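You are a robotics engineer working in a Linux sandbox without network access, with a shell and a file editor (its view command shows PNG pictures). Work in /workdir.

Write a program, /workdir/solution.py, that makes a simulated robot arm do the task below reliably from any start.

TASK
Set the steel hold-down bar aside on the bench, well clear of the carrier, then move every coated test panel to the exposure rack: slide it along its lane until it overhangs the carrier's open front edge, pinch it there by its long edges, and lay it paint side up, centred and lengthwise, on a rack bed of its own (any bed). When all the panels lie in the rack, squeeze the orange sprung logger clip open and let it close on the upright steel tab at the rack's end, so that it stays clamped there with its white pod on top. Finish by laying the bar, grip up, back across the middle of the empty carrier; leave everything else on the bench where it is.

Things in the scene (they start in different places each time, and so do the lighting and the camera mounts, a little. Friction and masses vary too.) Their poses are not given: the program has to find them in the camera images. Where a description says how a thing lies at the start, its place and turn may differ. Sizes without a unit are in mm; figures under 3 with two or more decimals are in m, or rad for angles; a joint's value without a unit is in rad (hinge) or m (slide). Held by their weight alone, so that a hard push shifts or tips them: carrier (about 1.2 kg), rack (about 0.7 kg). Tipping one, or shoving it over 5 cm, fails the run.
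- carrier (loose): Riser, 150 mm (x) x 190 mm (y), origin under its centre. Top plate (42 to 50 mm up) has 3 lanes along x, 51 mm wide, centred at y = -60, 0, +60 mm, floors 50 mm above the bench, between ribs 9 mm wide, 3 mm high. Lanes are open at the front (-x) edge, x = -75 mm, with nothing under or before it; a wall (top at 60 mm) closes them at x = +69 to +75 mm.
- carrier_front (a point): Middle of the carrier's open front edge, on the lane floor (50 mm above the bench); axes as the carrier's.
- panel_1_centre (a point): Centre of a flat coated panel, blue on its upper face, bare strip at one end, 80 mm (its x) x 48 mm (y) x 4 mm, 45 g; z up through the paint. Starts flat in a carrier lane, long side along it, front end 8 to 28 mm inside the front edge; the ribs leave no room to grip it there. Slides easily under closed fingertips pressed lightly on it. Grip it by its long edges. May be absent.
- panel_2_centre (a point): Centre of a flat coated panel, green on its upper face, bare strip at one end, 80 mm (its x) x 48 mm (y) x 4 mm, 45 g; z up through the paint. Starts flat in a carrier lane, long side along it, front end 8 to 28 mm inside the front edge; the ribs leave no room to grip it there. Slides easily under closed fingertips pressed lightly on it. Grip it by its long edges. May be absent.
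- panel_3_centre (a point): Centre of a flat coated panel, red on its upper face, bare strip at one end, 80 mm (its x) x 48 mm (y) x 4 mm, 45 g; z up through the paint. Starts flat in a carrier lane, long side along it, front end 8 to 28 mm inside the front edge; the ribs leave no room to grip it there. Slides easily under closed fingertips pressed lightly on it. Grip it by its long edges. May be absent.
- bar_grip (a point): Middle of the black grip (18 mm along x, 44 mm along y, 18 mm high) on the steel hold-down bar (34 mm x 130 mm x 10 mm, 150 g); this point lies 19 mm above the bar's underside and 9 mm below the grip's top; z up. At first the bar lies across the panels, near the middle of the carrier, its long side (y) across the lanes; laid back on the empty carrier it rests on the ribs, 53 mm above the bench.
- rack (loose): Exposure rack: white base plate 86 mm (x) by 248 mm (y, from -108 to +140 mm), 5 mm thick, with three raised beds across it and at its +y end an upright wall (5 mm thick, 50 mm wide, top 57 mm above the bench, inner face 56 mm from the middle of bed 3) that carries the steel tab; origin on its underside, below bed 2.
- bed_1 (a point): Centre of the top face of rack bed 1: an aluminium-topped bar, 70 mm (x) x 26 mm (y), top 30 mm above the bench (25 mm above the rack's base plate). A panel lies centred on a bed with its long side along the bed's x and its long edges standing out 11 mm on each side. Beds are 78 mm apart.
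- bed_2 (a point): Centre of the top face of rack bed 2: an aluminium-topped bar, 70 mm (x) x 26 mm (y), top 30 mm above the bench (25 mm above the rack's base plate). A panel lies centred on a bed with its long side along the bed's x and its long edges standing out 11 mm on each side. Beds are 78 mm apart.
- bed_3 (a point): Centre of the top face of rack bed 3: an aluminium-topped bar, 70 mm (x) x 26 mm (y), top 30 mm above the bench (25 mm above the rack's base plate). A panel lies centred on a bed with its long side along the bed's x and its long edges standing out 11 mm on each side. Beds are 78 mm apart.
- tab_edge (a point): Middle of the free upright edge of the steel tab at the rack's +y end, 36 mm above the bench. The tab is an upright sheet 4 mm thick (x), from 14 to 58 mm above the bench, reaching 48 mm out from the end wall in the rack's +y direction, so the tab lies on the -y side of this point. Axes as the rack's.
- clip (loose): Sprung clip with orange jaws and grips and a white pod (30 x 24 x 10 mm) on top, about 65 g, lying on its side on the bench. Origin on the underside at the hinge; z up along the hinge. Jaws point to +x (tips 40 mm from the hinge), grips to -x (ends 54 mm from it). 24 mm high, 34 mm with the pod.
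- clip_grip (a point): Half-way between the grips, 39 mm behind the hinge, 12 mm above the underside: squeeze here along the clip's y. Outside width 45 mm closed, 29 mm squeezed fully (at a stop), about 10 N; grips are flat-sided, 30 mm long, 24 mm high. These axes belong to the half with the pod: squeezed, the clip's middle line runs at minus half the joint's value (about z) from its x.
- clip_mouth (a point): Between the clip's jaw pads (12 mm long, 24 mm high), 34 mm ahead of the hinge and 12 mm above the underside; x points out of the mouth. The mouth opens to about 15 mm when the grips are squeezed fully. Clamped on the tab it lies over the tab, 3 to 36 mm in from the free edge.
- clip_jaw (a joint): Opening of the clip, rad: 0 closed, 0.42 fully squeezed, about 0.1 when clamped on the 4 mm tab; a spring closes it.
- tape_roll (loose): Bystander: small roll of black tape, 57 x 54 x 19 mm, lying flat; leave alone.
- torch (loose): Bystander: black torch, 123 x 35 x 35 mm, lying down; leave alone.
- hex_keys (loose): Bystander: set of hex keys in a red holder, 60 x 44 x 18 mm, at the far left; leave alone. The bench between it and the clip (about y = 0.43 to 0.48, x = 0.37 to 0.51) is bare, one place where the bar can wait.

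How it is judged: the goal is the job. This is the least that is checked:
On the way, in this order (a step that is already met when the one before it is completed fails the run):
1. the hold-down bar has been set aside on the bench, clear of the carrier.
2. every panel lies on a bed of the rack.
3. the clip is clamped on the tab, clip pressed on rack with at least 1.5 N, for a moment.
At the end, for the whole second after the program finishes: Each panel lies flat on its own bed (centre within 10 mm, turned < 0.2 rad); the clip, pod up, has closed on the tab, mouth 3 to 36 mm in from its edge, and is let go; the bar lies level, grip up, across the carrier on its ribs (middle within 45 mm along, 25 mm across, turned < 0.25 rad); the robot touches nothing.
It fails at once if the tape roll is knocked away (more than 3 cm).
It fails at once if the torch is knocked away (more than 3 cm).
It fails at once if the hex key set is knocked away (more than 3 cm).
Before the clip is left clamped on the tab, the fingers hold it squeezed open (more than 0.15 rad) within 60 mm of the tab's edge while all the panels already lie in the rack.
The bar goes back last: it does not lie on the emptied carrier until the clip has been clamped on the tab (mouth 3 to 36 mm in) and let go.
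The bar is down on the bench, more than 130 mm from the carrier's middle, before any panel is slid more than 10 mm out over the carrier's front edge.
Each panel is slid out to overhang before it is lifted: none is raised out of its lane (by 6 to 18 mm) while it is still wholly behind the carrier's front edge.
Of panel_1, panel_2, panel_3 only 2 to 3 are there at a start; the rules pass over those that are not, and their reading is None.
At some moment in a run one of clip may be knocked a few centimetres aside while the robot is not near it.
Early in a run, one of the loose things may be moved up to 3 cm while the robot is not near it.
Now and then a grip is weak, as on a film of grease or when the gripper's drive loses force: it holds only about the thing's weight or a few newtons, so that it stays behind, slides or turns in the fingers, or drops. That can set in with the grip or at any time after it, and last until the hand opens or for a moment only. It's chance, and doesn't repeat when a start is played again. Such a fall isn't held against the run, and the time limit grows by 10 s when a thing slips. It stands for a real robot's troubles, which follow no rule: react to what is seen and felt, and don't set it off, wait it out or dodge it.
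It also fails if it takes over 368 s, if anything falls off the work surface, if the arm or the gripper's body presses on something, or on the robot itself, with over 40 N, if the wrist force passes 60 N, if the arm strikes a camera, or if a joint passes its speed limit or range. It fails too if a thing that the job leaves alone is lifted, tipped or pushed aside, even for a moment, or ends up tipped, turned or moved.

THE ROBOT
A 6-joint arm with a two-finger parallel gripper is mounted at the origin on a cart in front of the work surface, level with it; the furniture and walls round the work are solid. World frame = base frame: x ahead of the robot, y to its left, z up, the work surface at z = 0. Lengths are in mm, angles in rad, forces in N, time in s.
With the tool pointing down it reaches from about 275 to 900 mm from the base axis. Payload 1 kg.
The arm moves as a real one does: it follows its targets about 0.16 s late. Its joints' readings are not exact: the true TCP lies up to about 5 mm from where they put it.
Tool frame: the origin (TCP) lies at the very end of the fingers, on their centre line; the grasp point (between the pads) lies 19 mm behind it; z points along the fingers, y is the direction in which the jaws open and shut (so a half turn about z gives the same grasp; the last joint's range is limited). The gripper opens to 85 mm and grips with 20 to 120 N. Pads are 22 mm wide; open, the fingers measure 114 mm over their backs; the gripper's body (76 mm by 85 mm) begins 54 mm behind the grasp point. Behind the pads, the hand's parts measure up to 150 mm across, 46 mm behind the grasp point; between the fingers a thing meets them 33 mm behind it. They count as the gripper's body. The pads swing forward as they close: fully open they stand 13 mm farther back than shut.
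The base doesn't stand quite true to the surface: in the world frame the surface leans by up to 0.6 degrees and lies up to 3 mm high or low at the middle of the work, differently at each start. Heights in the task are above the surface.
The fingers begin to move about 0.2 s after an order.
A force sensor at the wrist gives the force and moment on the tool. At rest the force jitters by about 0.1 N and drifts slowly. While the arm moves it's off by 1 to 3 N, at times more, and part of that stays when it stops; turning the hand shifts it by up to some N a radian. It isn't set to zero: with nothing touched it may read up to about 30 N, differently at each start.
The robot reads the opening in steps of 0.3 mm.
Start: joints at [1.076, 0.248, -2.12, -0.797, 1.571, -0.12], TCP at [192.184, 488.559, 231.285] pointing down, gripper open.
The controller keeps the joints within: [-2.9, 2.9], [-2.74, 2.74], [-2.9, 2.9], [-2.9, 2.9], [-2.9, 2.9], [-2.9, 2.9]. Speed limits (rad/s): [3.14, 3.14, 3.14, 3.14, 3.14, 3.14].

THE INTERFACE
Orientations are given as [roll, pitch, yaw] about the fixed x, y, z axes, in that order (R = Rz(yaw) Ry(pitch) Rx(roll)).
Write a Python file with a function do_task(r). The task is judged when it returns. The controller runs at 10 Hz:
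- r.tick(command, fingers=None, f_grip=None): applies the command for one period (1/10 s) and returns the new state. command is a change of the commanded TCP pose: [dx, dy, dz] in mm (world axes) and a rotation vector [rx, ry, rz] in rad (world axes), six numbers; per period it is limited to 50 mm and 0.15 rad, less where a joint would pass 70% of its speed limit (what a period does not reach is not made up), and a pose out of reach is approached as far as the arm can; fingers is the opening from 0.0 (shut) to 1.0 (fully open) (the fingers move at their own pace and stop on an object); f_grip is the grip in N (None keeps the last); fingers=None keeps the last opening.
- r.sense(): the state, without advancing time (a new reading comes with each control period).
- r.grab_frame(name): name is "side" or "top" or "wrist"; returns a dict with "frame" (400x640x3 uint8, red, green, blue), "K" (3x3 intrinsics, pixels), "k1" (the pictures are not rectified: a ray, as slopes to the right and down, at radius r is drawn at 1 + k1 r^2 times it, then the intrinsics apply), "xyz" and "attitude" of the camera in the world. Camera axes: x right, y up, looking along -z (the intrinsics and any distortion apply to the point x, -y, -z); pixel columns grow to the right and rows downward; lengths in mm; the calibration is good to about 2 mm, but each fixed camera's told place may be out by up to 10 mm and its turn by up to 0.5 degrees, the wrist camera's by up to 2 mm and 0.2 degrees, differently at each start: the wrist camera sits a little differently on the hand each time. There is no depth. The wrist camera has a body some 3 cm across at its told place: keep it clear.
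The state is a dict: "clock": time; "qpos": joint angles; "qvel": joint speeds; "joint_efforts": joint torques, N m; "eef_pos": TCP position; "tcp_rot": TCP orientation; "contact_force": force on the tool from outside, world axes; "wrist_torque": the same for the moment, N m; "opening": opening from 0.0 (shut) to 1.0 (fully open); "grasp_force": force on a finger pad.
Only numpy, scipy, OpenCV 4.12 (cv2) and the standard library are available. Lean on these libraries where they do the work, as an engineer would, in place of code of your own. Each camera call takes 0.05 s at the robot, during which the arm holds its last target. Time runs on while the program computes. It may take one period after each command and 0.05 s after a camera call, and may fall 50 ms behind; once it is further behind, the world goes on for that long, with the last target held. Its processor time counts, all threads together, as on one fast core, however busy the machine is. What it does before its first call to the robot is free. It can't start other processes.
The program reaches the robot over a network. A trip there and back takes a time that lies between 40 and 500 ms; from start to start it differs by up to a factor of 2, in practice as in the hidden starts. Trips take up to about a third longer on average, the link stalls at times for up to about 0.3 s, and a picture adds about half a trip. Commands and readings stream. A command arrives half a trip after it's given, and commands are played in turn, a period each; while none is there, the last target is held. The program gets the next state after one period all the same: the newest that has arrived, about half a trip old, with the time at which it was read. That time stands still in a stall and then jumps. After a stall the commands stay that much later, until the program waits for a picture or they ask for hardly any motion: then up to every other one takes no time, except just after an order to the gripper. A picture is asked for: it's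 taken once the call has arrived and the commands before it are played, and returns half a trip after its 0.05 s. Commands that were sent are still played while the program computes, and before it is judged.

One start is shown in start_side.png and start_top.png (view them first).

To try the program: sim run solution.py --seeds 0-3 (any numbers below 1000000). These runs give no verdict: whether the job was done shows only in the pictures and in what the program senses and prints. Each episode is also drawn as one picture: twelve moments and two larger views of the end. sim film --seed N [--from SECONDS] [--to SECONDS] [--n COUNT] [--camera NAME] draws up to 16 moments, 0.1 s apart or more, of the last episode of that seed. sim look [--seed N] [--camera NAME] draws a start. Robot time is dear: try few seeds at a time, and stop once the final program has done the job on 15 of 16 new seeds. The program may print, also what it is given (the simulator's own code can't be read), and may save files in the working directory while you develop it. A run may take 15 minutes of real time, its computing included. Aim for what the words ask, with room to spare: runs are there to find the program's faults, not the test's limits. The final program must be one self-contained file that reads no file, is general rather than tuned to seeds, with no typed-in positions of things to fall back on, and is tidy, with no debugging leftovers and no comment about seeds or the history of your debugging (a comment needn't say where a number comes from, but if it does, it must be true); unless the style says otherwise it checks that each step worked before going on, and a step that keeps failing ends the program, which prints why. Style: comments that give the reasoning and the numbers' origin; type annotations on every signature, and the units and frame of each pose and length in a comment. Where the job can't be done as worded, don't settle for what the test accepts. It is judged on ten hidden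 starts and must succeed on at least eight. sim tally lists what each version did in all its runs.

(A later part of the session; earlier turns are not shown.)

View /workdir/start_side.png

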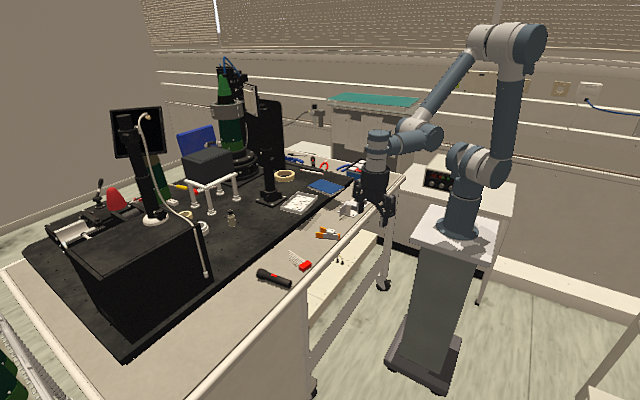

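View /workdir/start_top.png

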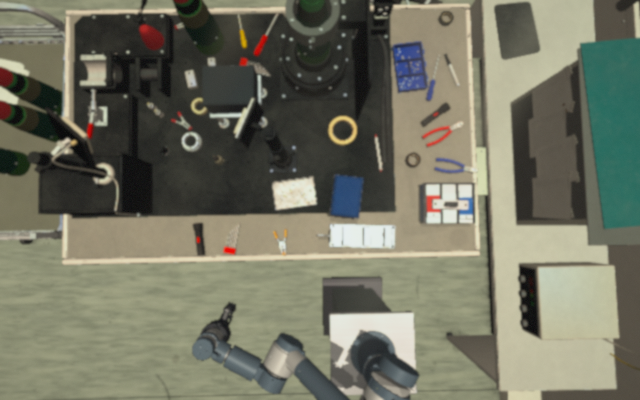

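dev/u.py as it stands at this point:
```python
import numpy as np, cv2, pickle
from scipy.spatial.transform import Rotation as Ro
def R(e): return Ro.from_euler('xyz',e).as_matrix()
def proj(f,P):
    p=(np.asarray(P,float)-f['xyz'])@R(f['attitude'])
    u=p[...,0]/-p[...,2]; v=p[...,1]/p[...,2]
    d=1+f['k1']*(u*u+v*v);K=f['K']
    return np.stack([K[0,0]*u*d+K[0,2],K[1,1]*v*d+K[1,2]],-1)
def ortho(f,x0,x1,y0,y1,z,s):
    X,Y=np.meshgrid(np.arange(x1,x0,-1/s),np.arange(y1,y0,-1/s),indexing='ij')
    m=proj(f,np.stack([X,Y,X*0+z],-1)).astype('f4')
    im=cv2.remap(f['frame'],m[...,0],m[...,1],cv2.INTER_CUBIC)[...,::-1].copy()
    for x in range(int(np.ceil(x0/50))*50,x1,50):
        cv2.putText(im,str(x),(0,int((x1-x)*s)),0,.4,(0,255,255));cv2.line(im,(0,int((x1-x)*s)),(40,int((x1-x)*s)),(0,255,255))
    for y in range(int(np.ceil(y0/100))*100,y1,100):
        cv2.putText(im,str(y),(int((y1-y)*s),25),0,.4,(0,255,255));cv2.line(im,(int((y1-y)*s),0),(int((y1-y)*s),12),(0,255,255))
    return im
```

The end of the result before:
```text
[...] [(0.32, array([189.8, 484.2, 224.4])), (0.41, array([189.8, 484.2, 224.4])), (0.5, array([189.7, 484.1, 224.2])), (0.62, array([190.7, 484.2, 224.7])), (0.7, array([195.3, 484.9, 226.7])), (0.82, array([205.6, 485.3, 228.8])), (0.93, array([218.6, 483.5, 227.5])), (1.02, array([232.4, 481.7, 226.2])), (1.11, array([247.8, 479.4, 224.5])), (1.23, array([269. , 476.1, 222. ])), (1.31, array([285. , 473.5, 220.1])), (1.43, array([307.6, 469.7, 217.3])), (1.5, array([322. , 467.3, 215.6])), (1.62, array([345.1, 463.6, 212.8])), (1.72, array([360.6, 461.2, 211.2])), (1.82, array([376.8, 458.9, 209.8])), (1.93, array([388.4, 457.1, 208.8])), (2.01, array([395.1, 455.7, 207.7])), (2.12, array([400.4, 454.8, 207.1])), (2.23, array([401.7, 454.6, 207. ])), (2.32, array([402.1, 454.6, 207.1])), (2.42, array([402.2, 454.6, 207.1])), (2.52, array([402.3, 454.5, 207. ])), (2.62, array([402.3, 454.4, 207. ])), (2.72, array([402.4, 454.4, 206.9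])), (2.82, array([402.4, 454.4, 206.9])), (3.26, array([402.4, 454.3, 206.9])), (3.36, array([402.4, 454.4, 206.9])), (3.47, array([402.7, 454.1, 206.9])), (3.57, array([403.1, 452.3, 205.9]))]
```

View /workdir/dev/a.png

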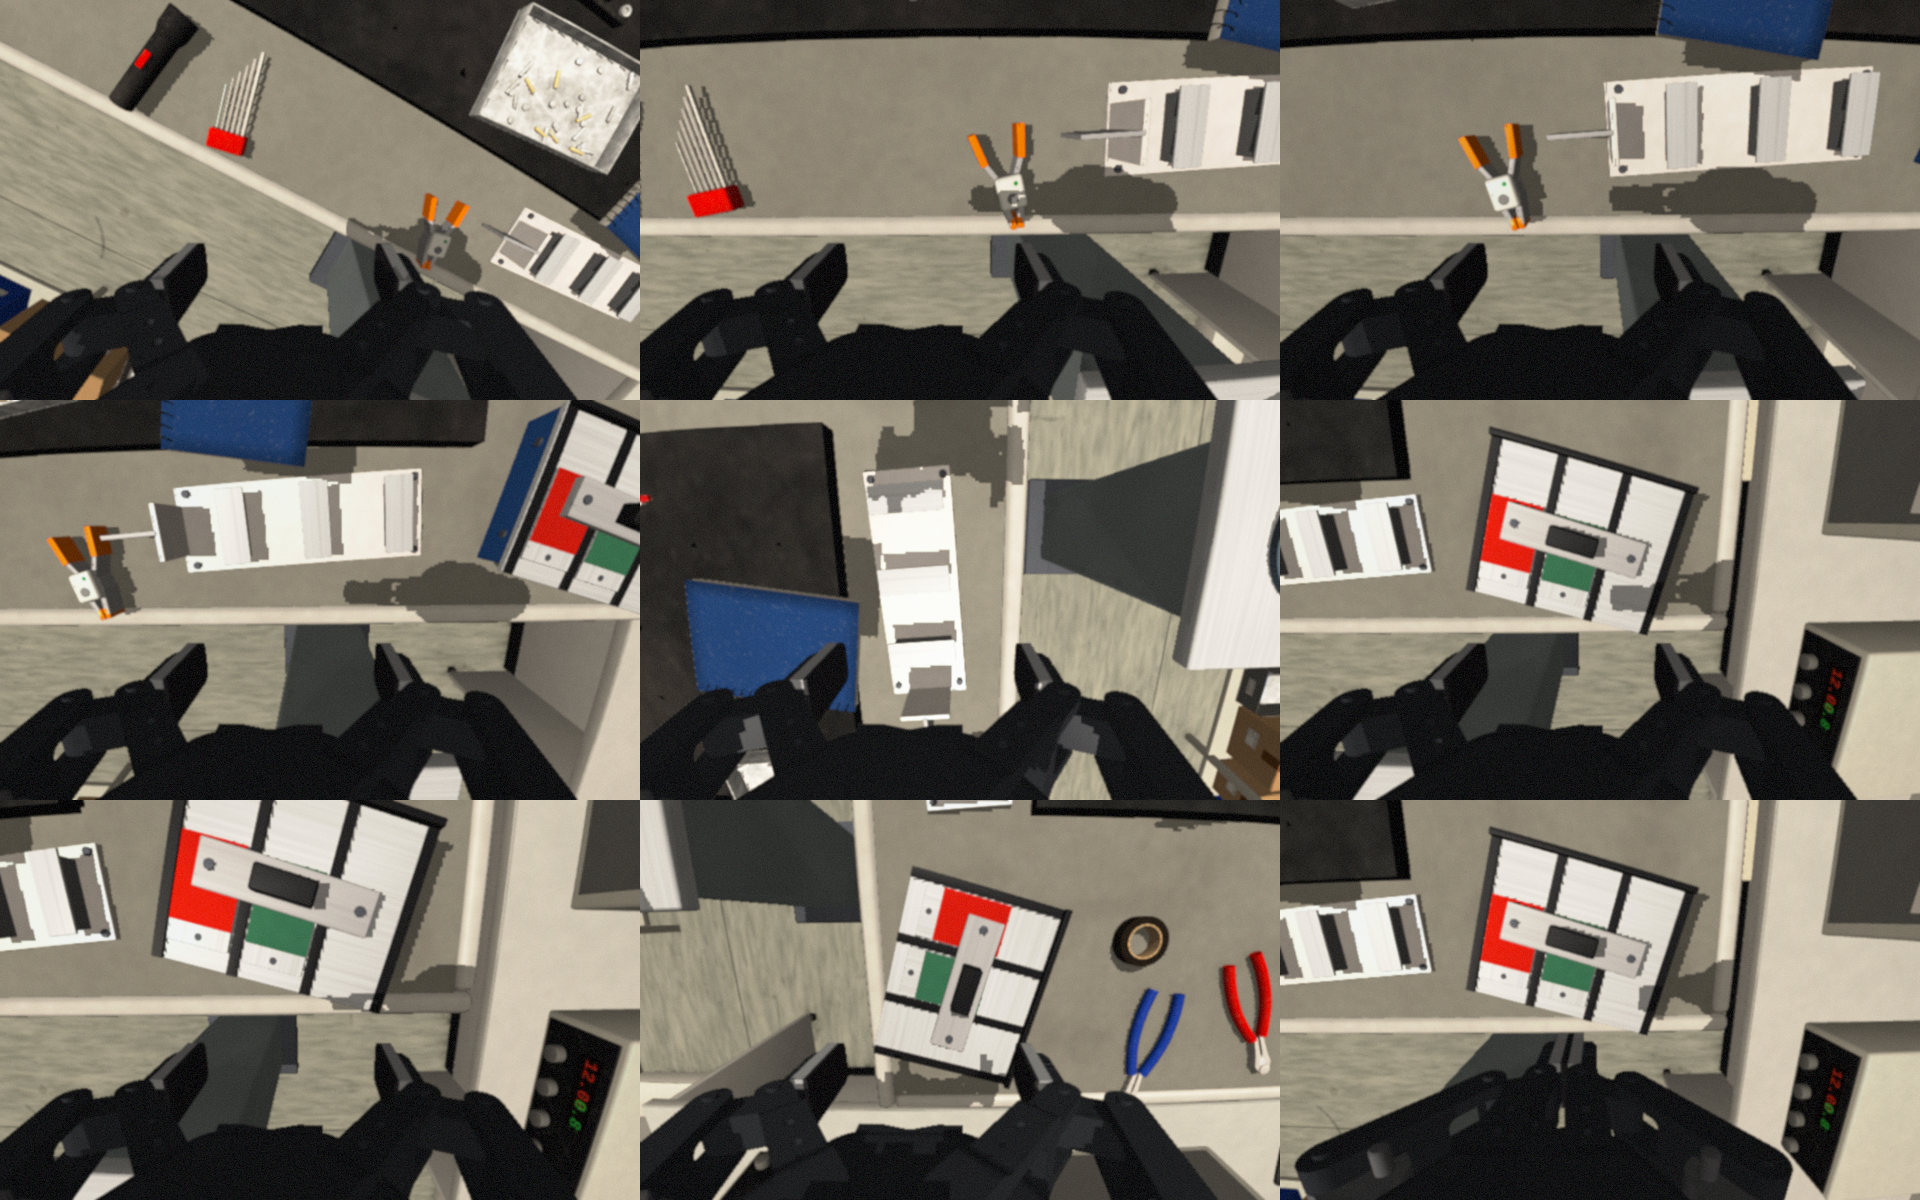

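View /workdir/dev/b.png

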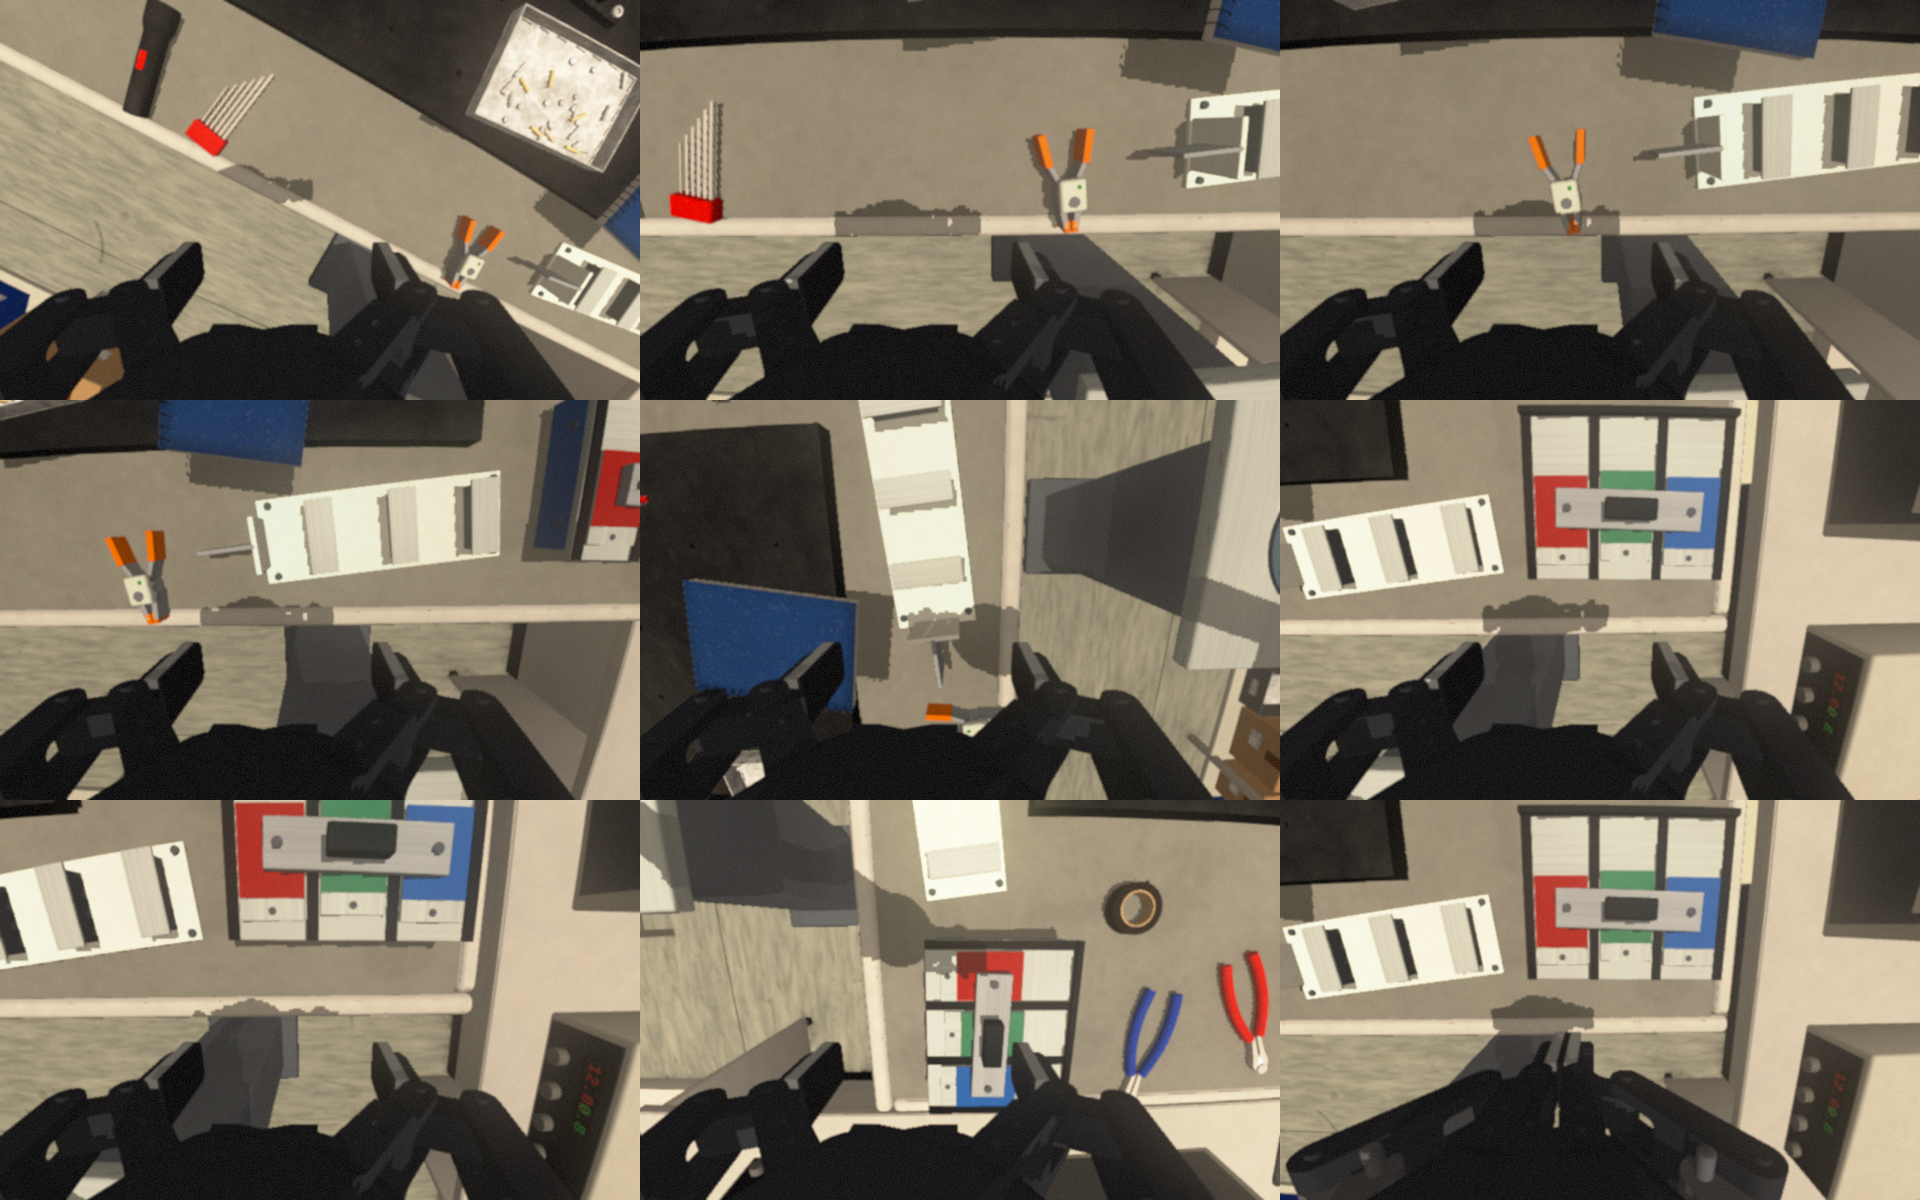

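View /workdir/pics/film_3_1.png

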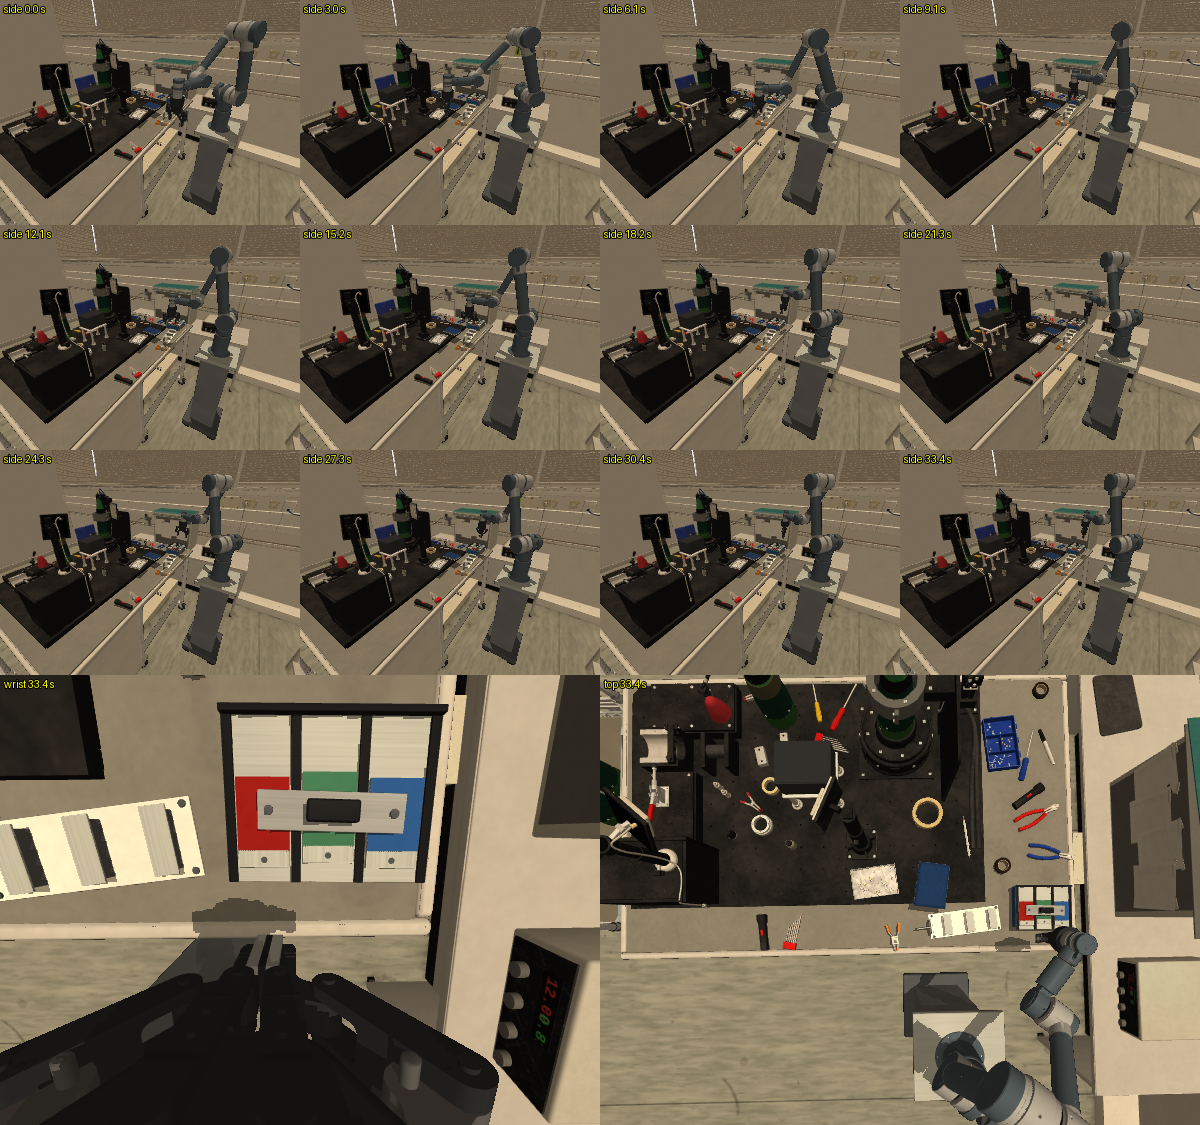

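```bash
cd /workdir; rm pics/*; for s in $(seq 4 27); do sim look --seed $s --camera top >/dev/null; done; python3 -c "
import cv2,numpy as np,glob,re
fs=sorted(glob.glob('pics/look_*.png'),key=lambda s:int(re.findall(r'\d+',s)[0]))
ims=[cv2.resize(cv2.imread(f)[150:275,175:495],None,fx=2,fy=2,interpolation=cv2.INTER_CUBIC) for f in fs]
o=np.vstack([np.hstack(ims[i:i+3]) for i in range(0,24,3)]);cv2.imwrite('dev/a.png',o)"
cd dev; python3 -c "
from u import *
top,out,log=pickle.load(open('p1_47337.pkl','rb'))
top,out2,log=pickle.load(open('p1_49776.pkl','rb'))
a=ortho(out2[5][1],370,590,-380,-150,54,4)
b=ortho(out2[2][1],350,570,150,380,24,4)
c=ortho(out2[3][1],370,520,-160,300,5,4)
cv2.imwrite('b.png',np.vstack([np.hstack([a,b]),c]))
"
```

View /workdir/dev/a.png

View /workdir/dev/b.png

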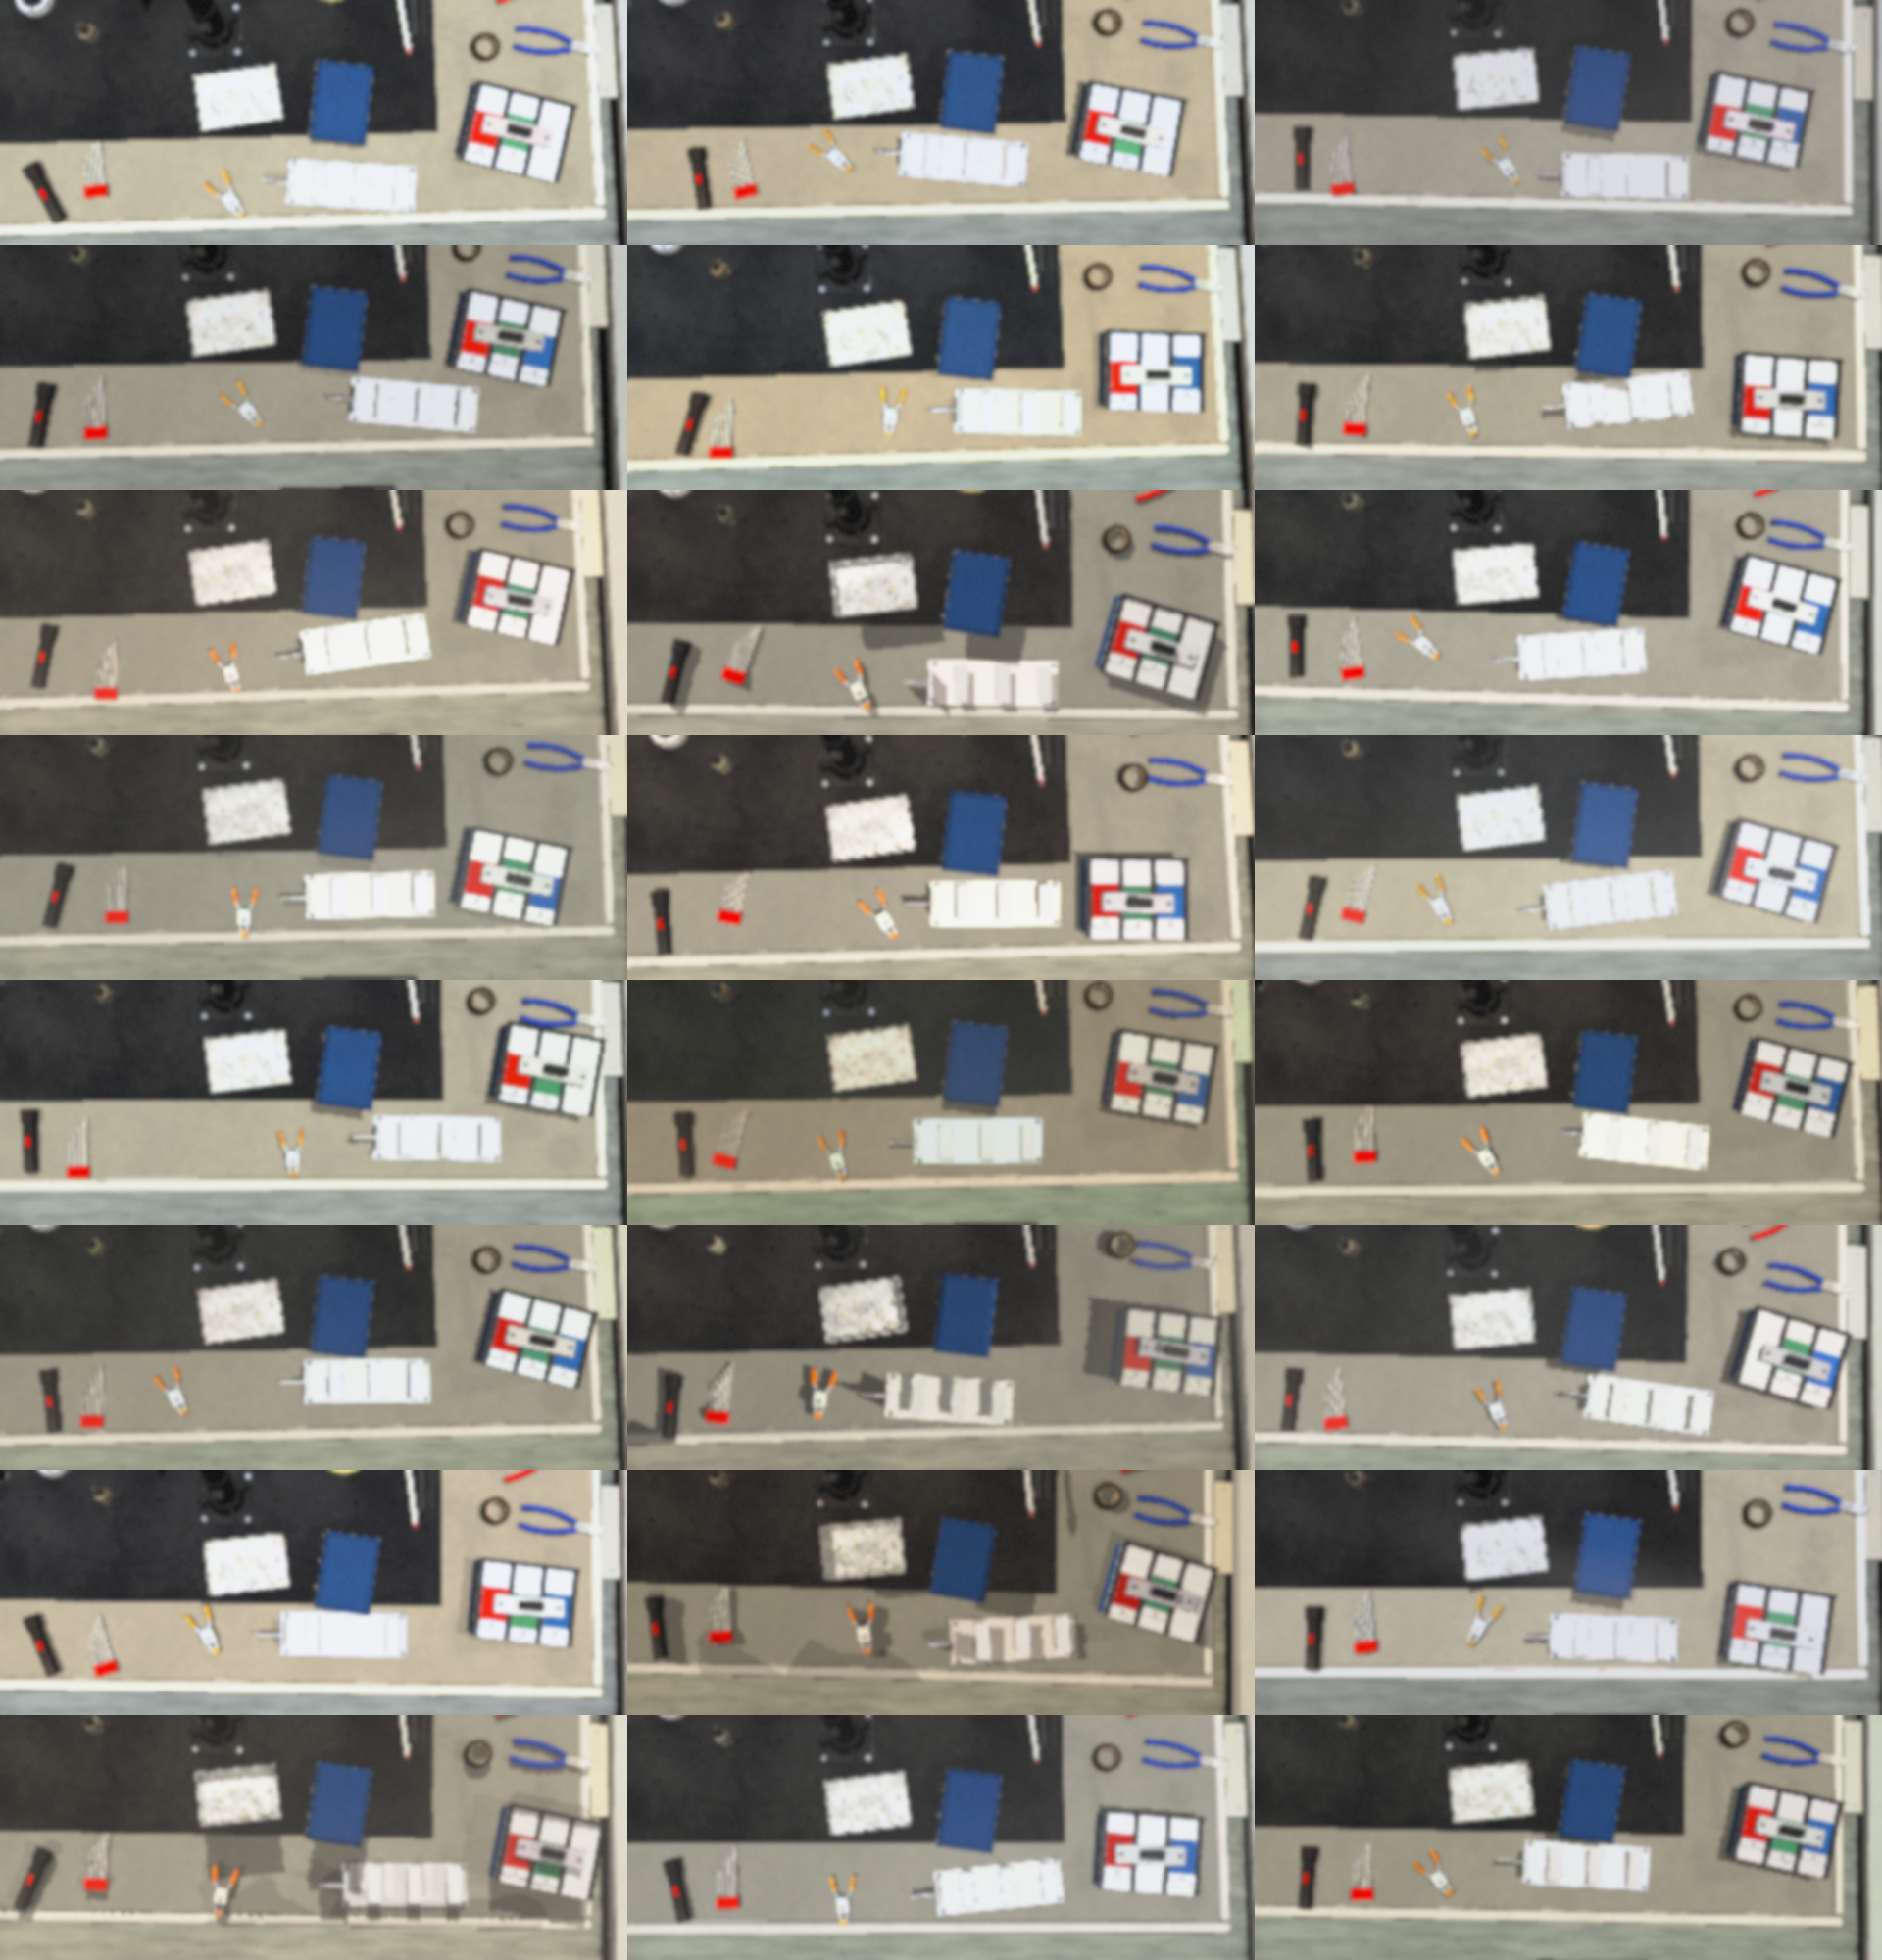

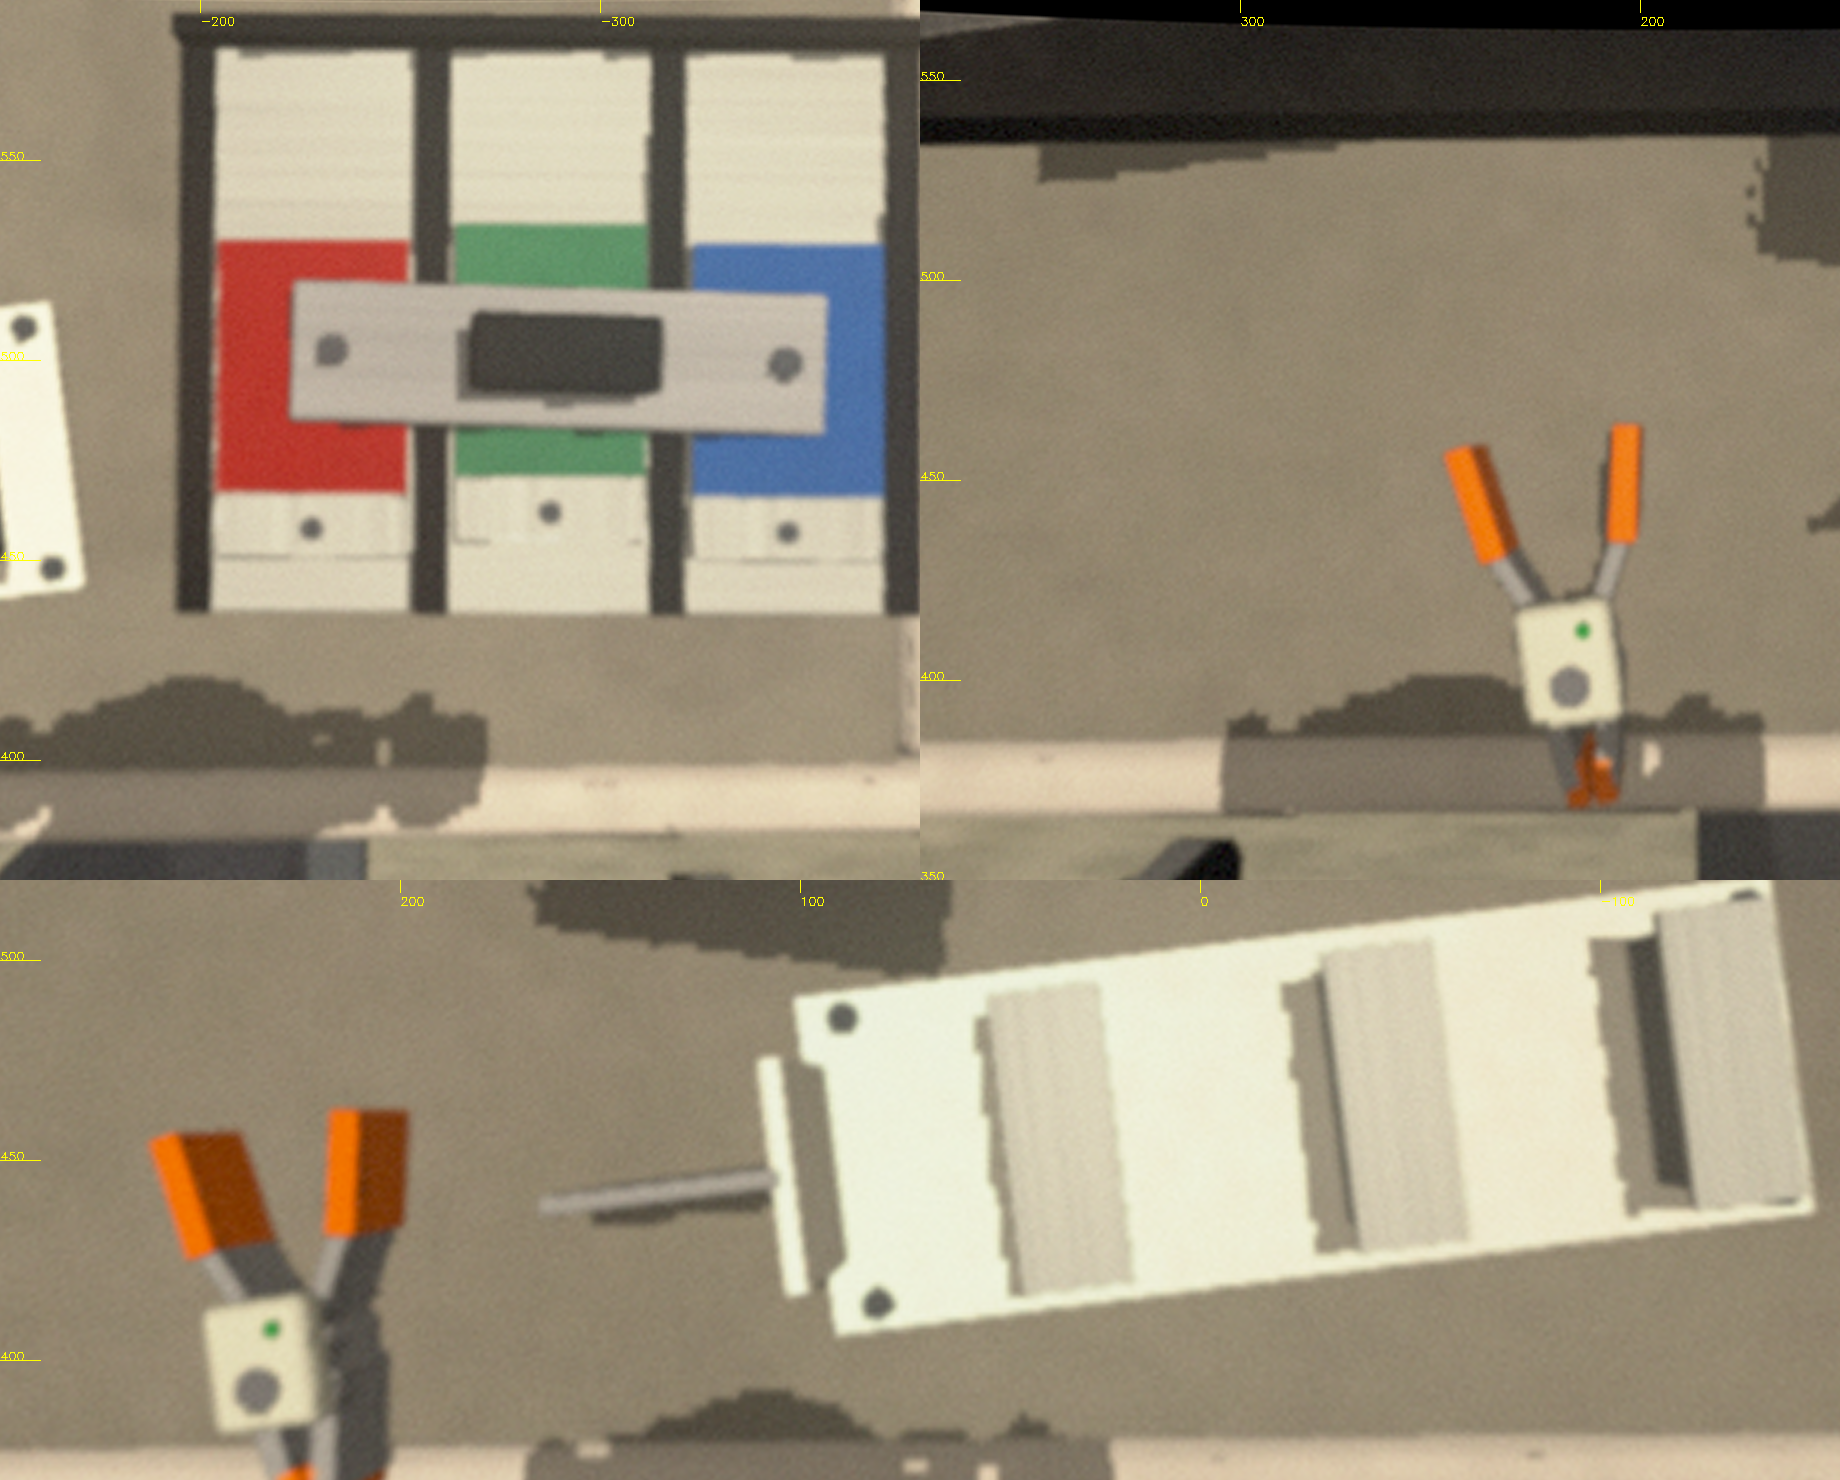

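```bash
cd /workdir; cat > dev/p2.py <<'E'
import numpy as np, cv2, pickle, time
from scipy.spatial.transform import Rotation as Ro
np.set_printoptions(suppress=True,linewidth=200)
def do_task(r):
    out=[]
    out.append((r.sense(),r.grab_frame('wrist')))
    for i in range(12):
        s=r.tick(np.zeros(6))
        if i%3==2: print(round(s['clock'],2),s['eef_pos'].round(2))
    st={'p':s['eef_pos'].copy(),'R':Ro.from_euler('xyz',s['tcp_rot'])}
    def go(p,yaw,pic=True,f=None):
        Rt=Ro.from_euler('xyz',[np.pi,0,yaw]); d=np.array(p)-st['p']; w=(Rt*st['R'].inv()).as_rotvec()
        n=int(max(np.linalg.norm(d)/30,np.linalg.norm(w)/.12,3)*1.5)
        u=np.linspace(0,1,n+1);u=np.diff(u*u*(3-2*u))
        for k in u: r.tick(np.r_[d*k,w*k],f)
        for k in range(8): s=r.tick(np.zeros(6))
        st['p']=np.array(p,float);st['R']=Rt
        if pic: out.append((s,r.grab_frame('wrist')))
        print(p,s['eef_pos'].round(2),s['tcp_rot'].round(4))
        return s
    go([440,420,230],0)
    s=go([440,475,9],0,False,0.0)
    f0=s['contact_force'];t0=s['wrist_torque']
    z=9
    for i in range(90):
        s=r.tick([0,0,-.2,0,0,0]);z-=.2
        df=s['contact_force']-f0
        if df[2]>.4 or i%10==0: print(round(s['clock'],2),round(z,2),s['eef_pos'].round(2),df.round(2))
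        if df[2]>3:break
    for i in range(14):
        s=r.tick(np.zeros(6));print(round(s['clock'],2),round(z,2),s['eef_pos'].round(2),(s['contact_force']-f0).round(2),(s['wrist_torque']-t0).round(3))
    st['p'][2]=z
    go([440,475,100],0,False,1.0)
    go([410,330,90],0)
    go([410,280,90],0)
    go([440,60,230],0)
    go([430,60,130],0)
    go([430,0,130],0)
    go([460,-250,230],0)
    go([450,-240,130],0)
    go([450,-300,130],0)
    pickle.dump(out,open('dev/p2_%d.pkl'%int(time.time()*1000%1e6),'wb'))
E
for s in 8 23 26; do sim run dev/p2.py --seeds $s; mv dev/p2_[0-9][0-9][0-9]*.pkl dev/q$s.pkl; done; ls dev
```

```text
seed 8: ran (34.23 s)
  peaks (forces smoothed over 0.04 s; joint_speed as a share of its limit): {'wrist_N': 13.79, 'joint_speed': 0.36}
  printed:
    0.61 [190.01 484.56 227.33]
    0.89 [190.01 484.57 227.34]
    1.18 [190.01 484.56 227.33]
    1.5 [190.01 484.56 227.32]
    [440, 420, 230] [441.42 424.25 234.01] [ 3.1404 -0.0126  0.0018]
    [440, 475, 9] [442.44 479.03  13.35] [ 3.1404 -0.0132 -0.0002]
    6.11 8.8 [442.36 479.05  13.23] [-0.08 -0.15  0.21]
    7.12 6.8 [442.05 478.88  11.47] [-0.04  0.07 -0.09]
    8.11 4.8 [442.19 478.99   9.63] [-0.07  0.21  0.31]
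    8.63 3.8 [442.18 478.99   8.57] [-0.05  0.24  0.43]
    9.12 2.8 [442.19 478.99   7.61] [0.1  0.05 0.33]
    10.09 0.8 [442.18 478.99   5.66] [-0.11  0.38  0.21]
    11.02 -1.2 [442.19 478.98   3.8 ] [0.07 0.42 0.29]
    12.12 -3.2 [442.19 478.98   1.58] [-0.17  0.16  0.16]
    13.11 -5.2 [442.19 478.99  -0.39] [0.07 0.2  0.17]
    14.12 -7.2 [442.18 478.99  -2.43] [-0.03  0.42  0.21]
    14.73 -8.4 [442.19 479.01  -3.57] [-0.32 -0.06  0.93]
    14.83 -8.6 [442.2  479.03  -3.6 ] [-1.2  -0.81  2.4 ]
    14.9 -8.8 [442.23 479.04  -3.61] [-1.85 -1.44  3.67]
    15.03 -8.8 [442.23 479.05  -3.66] [-3.45 -3.02  6.65] [-0.708  0.731 -0.002]
    15.12 -8.8 [442.24 479.07  -3.67] [-4.47 -3.91  8.18] [-0.888  0.94  -0.004]
    15.22 -8.8 [442.25 479.07  -3.68] [-5.31 -4.74  9.69] [-1.043  1.109 -0.009]
    15.33 -8.8 [442.26 479.08  -3.69] [-5.96 -5.24 10.68] [-1.16   1.213  0.   ]
    15.43 -8.8 [442.25 479.09  -3.69] [-6.01 -5.27 10.94] [-1.193  1.267 -0.003]
    15.53 -8.8 [442.26 479.09  -3.68] [-6.01 -5.36 10.94] [-1.192  1.273 -0.01 ]
    15.62 -8.8 [442.26 479.08  -3.69] [-5.99 -5.39 10.98] [-1.191  1.266 -0.007]
    15.72 -8.8 [442.26 479.09  -3.68] [-6.09 -5.42 11.05] [-1.191  1.259 -0.023]
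    15.83 -8.8 [442.25 479.1   -3.68] [-5.98 -5.43 11.05] [-1.186  1.283 -0.014]
    15.92 -8.8 [442.25 479.09  -3.69] [-6.07 -5.45 11.14] [-1.193  1.264 -0.007]
    16.02 -8.8 [442.25 479.08  -3.69] [-6.04 -5.38 11.05] [-1.198  1.264 -0.01 ]
    16.13 -8.8 [442.25 479.09  -3.68] [-6.06 -5.51 11.  ] [-1.199  1.27  -0.002]
    16.22 -8.8 [442.25 479.09  -3.69] [-6.05 -5.46 11.05] [-1.203  1.271 -0.016]
    16.32 -8.8 [442.26 479.09  -3.69] [-6.04 -5.48 11.12] [-1.197  1.275 -0.009]
    [440, 475, 100] [442.23 478.99 103.05] [ 3.1396 -0.0123 -0.    ]
    [410, 330, 90] [412.11 334.69  94.29] [ 3.1402 -0.0131  0.0009]
    [410, 280, 90] [412.13 284.23  93.97] [ 3.1402 -0.0127  0.0004]
    [440, 60, 230] [441.87  64.15 233.64] [ 3.14   -0.0121  0.0003]
    [430, 60, 130] [432.93  63.95 134.81] [ 3.14   -0.0146 -0.    ]
    [430, 0, 130] [432.12   4.26 133.83] [ 3.1402 -0.0125  0.0005]
    [460, -250, 230] [ 462.08 -245.69  233.86] [ 3.1402 -0.0126  0.0004]
    [450, -240, 130] [ 452.53 -236.66  134.64] [ 3.1394 -0.0138 -0.0004]
    [450, -300, 130] [ 452.23 -295.77  134.01] [ 3.14   -0.0128  0.0004]
seed 8 drawn, picture: /workdir/pics/film_4_8.png
1 run
seed 23: ran (34.41 s)
  peaks (forces smoothed over 0.04 s; joint_speed as a share of its limit): {'wrist_N': 15.5, 'joint_speed': 0.37}
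  printed:
    0.61 [191.36 486.99 227.2 ]
    0.91 [191.36 486.98 227.19]
    1.22 [191.36 486.98 227.18]
    1.49 [191.37 486.98 227.18]
    [440, 420, 230] [440.61 421.79 234.25] [ 3.1406 -0.012   0.0005]
    [440, 475, 9] [441.16 476.56  13.59] [ 3.1405 -0.0123 -0.0003]
    6.17 8.8 [441.04 476.6   13.44] [-0.03 -0.22 -0.02]
    7.06 6.8 [440.71 476.43  11.92] [ 0.04 -0.21 -0.13]
    8.18 4.8 [440.83 476.55   9.88] [ 0.16 -0.24  0.05]
    9.16 2.8 [440.83 476.56   7.91] [ 0.08 -0.02 -0.03]
    10.13 0.8 [440.84 476.56   5.97] [ 0.05 -0.02  0.04]
    11.18 -1.2 [440.83 476.56   3.87] [-0.01 -0.17 -0.05]
    12.18 -3.2 [440.79 476.58   1.87] [ 0.02 -0.15 -0.04]
    13.18 -5.2 [440.78 476.57  -0.08] [0.05 0.03 0.01]
    14.18 -7.2 [440.8  476.6   -2.09] [ 0.04 -0.09 -0.06]
    14.47 -7.8 [440.83 476.61  -2.5 ] [-1.08 -1.25  1.63]
    14.58 -8.0 [440.83 476.64  -2.53] [-2.29 -2.35  4.07]
    14.63 -8.0 [440.85 476.65  -2.54] [-3.07 -3.06  5.37] [-0.588  0.635  0.007]
    14.77 -8.0 [440.86 476.65  -2.56] [-4.43 -4.38  7.86] [-0.883  0.937 -0.001]
    14.88 -8.0 [440.87 476.67  -2.56] [-5.53 -5.44  9.84] [-1.077  1.145 -0.003]
    14.94 -8.0 [440.86 476.67  -2.58] [-5.93 -5.8  10.64] [-1.181  1.261 -0.01 ]
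    15.08 -8.0 [440.87 476.67  -2.59] [-6.77 -6.66 12.  ] [-1.336  1.413 -0.014]
    15.17 -8.0 [440.88 476.68  -2.59] [-6.78 -6.7  12.08] [-1.339  1.439 -0.008]
    15.28 -8.0 [440.86 476.68  -2.58] [-6.99 -6.75 12.04] [-1.352  1.439 -0.013]
    15.38 -8.0 [440.88 476.68  -2.58] [-6.88 -6.72 12.2 ] [-1.351  1.43  -0.013]
    15.48 -8.0 [440.87 476.68  -2.58] [-6.86 -6.72 12.21] [-1.37   1.447 -0.006]
    15.55 -8.0 [440.88 476.69  -2.58] [-6.85 -6.66 12.08] [-1.362  1.443 -0.014]
    15.68 -8.0 [440.86 476.68  -2.59] [-7.01 -6.76 12.15] [-1.348  1.439 -0.001]
    15.78 -8.0 [440.87 476.68  -2.59] [-6.92 -6.72 12.18] [-1.366  1.433 -0.005]
    15.88 -8.0 [440.87 476.69  -2.58] [-6.89 -6.71 12.14] [-1.356  1.446 -0.011]
    15.97 -8.0 [440.87 476.69  -2.58] [-6.86 -6.71 12.21] [-1.353  1.446 -0.005]
    [440, 475, 100] [440.88 476.73 102.84] [ 3.1399 -0.0112  0.0001]
    [410, 330, 90] [410.78 332.26  94.44] [ 3.1403 -0.0122  0.0009]
    [410, 280, 90] [410.79 281.83  94.13] [ 3.1404 -0.0118  0.0004]
    [440, 60, 230] [440.41  61.77 233.8 ] [ 3.1402 -0.0112  0.0004]
    [430, 60, 130] [431.76  61.53 135.1 ] [ 3.1402 -0.0138 -0.0001]
    [430, 0, 130] [430.75   1.87 133.93] [ 3.1404 -0.0114  0.0006]
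    [460, -250, 230] [ 460.62 -247.97  233.96] [ 3.1404 -0.0115  0.0005]
    [450, -240, 130] [ 451.16 -239.07  134.79] [ 3.1396 -0.0128 -0.0003]
    [450, -300, 130] [ 450.86 -298.09  134.13] [ 3.1403 -0.0118  0.0005]
seed 23 drawn, picture: /workdir/pics/film_5_23.png
1 run
seed 26: ran (35.48 s)
  peaks (forces smoothed over 0.04 s; joint_speed as a share of its limit): {'wrist_N': 1.89, 'joint_speed': 0.36}
  printed:
    0.64 [189.81 484.17 224.37]
    0.94 [189.82 484.21 224.42]
    1.22 [189.81 484.17 224.37]
    1.55 [189.81 484.18 224.37]
    [440, 420, 230] [441.95 424.53 236.87] [ 3.1396 -0.0183  0.0007]
    [440, 475, 9] [442.77 479.31  16.45] [ 3.1397 -0.0189 -0.0004]
    6.28 8.8 [442.62 479.38  16.29] [-0.06  0.08  0.08]
    7.28 6.8 [442.46 479.42  14.77] [ 0.07 -0.04  0.2 ]
    8.28 4.8 [442.39 479.38  12.7 ] [0.13 0.11 0.27]
    9.27 2.8 [442.39 479.37  10.73] [-0.01 -0.12  0.01]
    10.26 0.8 [442.4  479.37   8.75] [-0.    0.07  0.16]
    11.28 -1.2 [442.4  479.38   6.7 ] [0.06 0.01 0.08]
    12.26 -3.2 [442.38 479.36   4.76] [0.1  0.01 0.01]
    13.25 -5.2 [442.36 479.4    2.71] [0.19 0.05 0.24]
    14.29 -7.2 [442.37 479.4    0.64] [ 0.22  0.16 -0.02]
    15.29 -9.0 [442.36 479.4   -1.38] [ 0.18 -0.13 -0.15] [ 0.008 -0.017 -0.008]
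    15.38 -9.0 [442.35 479.4   -1.56] [0.24 0.05 0.09] [-0.001 -0.028 -0.016]
    15.44 -9.0 [442.35 479.41  -1.67] [0.14 0.08 0.02] [-0.002 -0.022  0.003]
    15.58 -9.0 [442.36 479.4   -1.96] [-0.03 -0.01  0.23] [ 0.008 -0.006 -0.018]
    15.68 -9.0 [442.35 479.38  -2.07] [0.04 0.1  0.09] [ 0.004 -0.007 -0.008]
    15.77 -9.0 [442.35 479.41  -2.07] [0.06 0.18 0.1 ] [ 0.013 -0.014 -0.01 ]
    15.87 -9.0 [442.37 479.4   -2.07] [0.09 0.05 0.03] [ 0.014 -0.01  -0.015]
    15.97 -9.0 [442.37 479.42  -2.06] [ 0.06 -0.    0.05] [ 0.009 -0.014 -0.011]
    16.07 -9.0 [442.36 479.41  -2.07] [0.03 0.14 0.  ] [ 0.014 -0.01  -0.019]
    16.18 -9.0 [442.38 479.41  -2.06] [-0.04  0.12 -0.02] [ 0.    -0.003 -0.007]
    16.28 -9.0 [442.37 479.42  -2.07] [0.01 0.09 0.11] [ 0.002 -0.016 -0.01 ]
    16.39 -9.0 [442.37 479.41  -2.07] [0.03 0.06 0.  ] [-0.001 -0.016 -0.015]
    16.47 -9.0 [442.37 479.4   -2.07] [ 0.07  0.13 -0.01] [ 0.012 -0.007 -0.011]
    16.54 -9.0 [442.37 479.41  -2.07] [0.06 0.12 0.03] [-0.004 -0.011 -0.013]
    [440, 475, 100] [442.48 479.52 105.77] [ 3.1392 -0.0181  0.    ]
    [410, 330, 90] [412.35 335.09  97.26] [ 3.1392 -0.019   0.001 ]
    [410, 280, 90] [412.38 284.66  96.94] [ 3.1396 -0.0185  0.0004]
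    [440, 60, 230] [441.91  64.59 236.55] [ 3.1393 -0.0178  0.0004]
    [430, 60, 130] [433.5   64.34 138.11] [ 3.1394 -0.0208  0.    ]
    [430, 0, 130] [432.27   4.73 136.66] [ 3.1395 -0.0178  0.0005]
    [460, -250, 230] [ 461.8  -244.77  236.77] [ 3.1394 -0.0184  0.    ]
    [450, -240, 130] [ 452.82 -236.71  137.83] [ 3.1387 -0.0196 -0.0009]
    [450, -300, 130] [ 452.41 -295.31  136.94] [ 3.1393 -0.0184  0.0004]
seed 26 drawn, picture: /workdir/pics/film_6_26.png
1 run
a.png
b.png
p0.pkl
p0.py
p1.py
p1_47337.pkl
p1_49776.pkl
p2.py
q23.pkl
q26.pkl
q8.pkl
u.py
```

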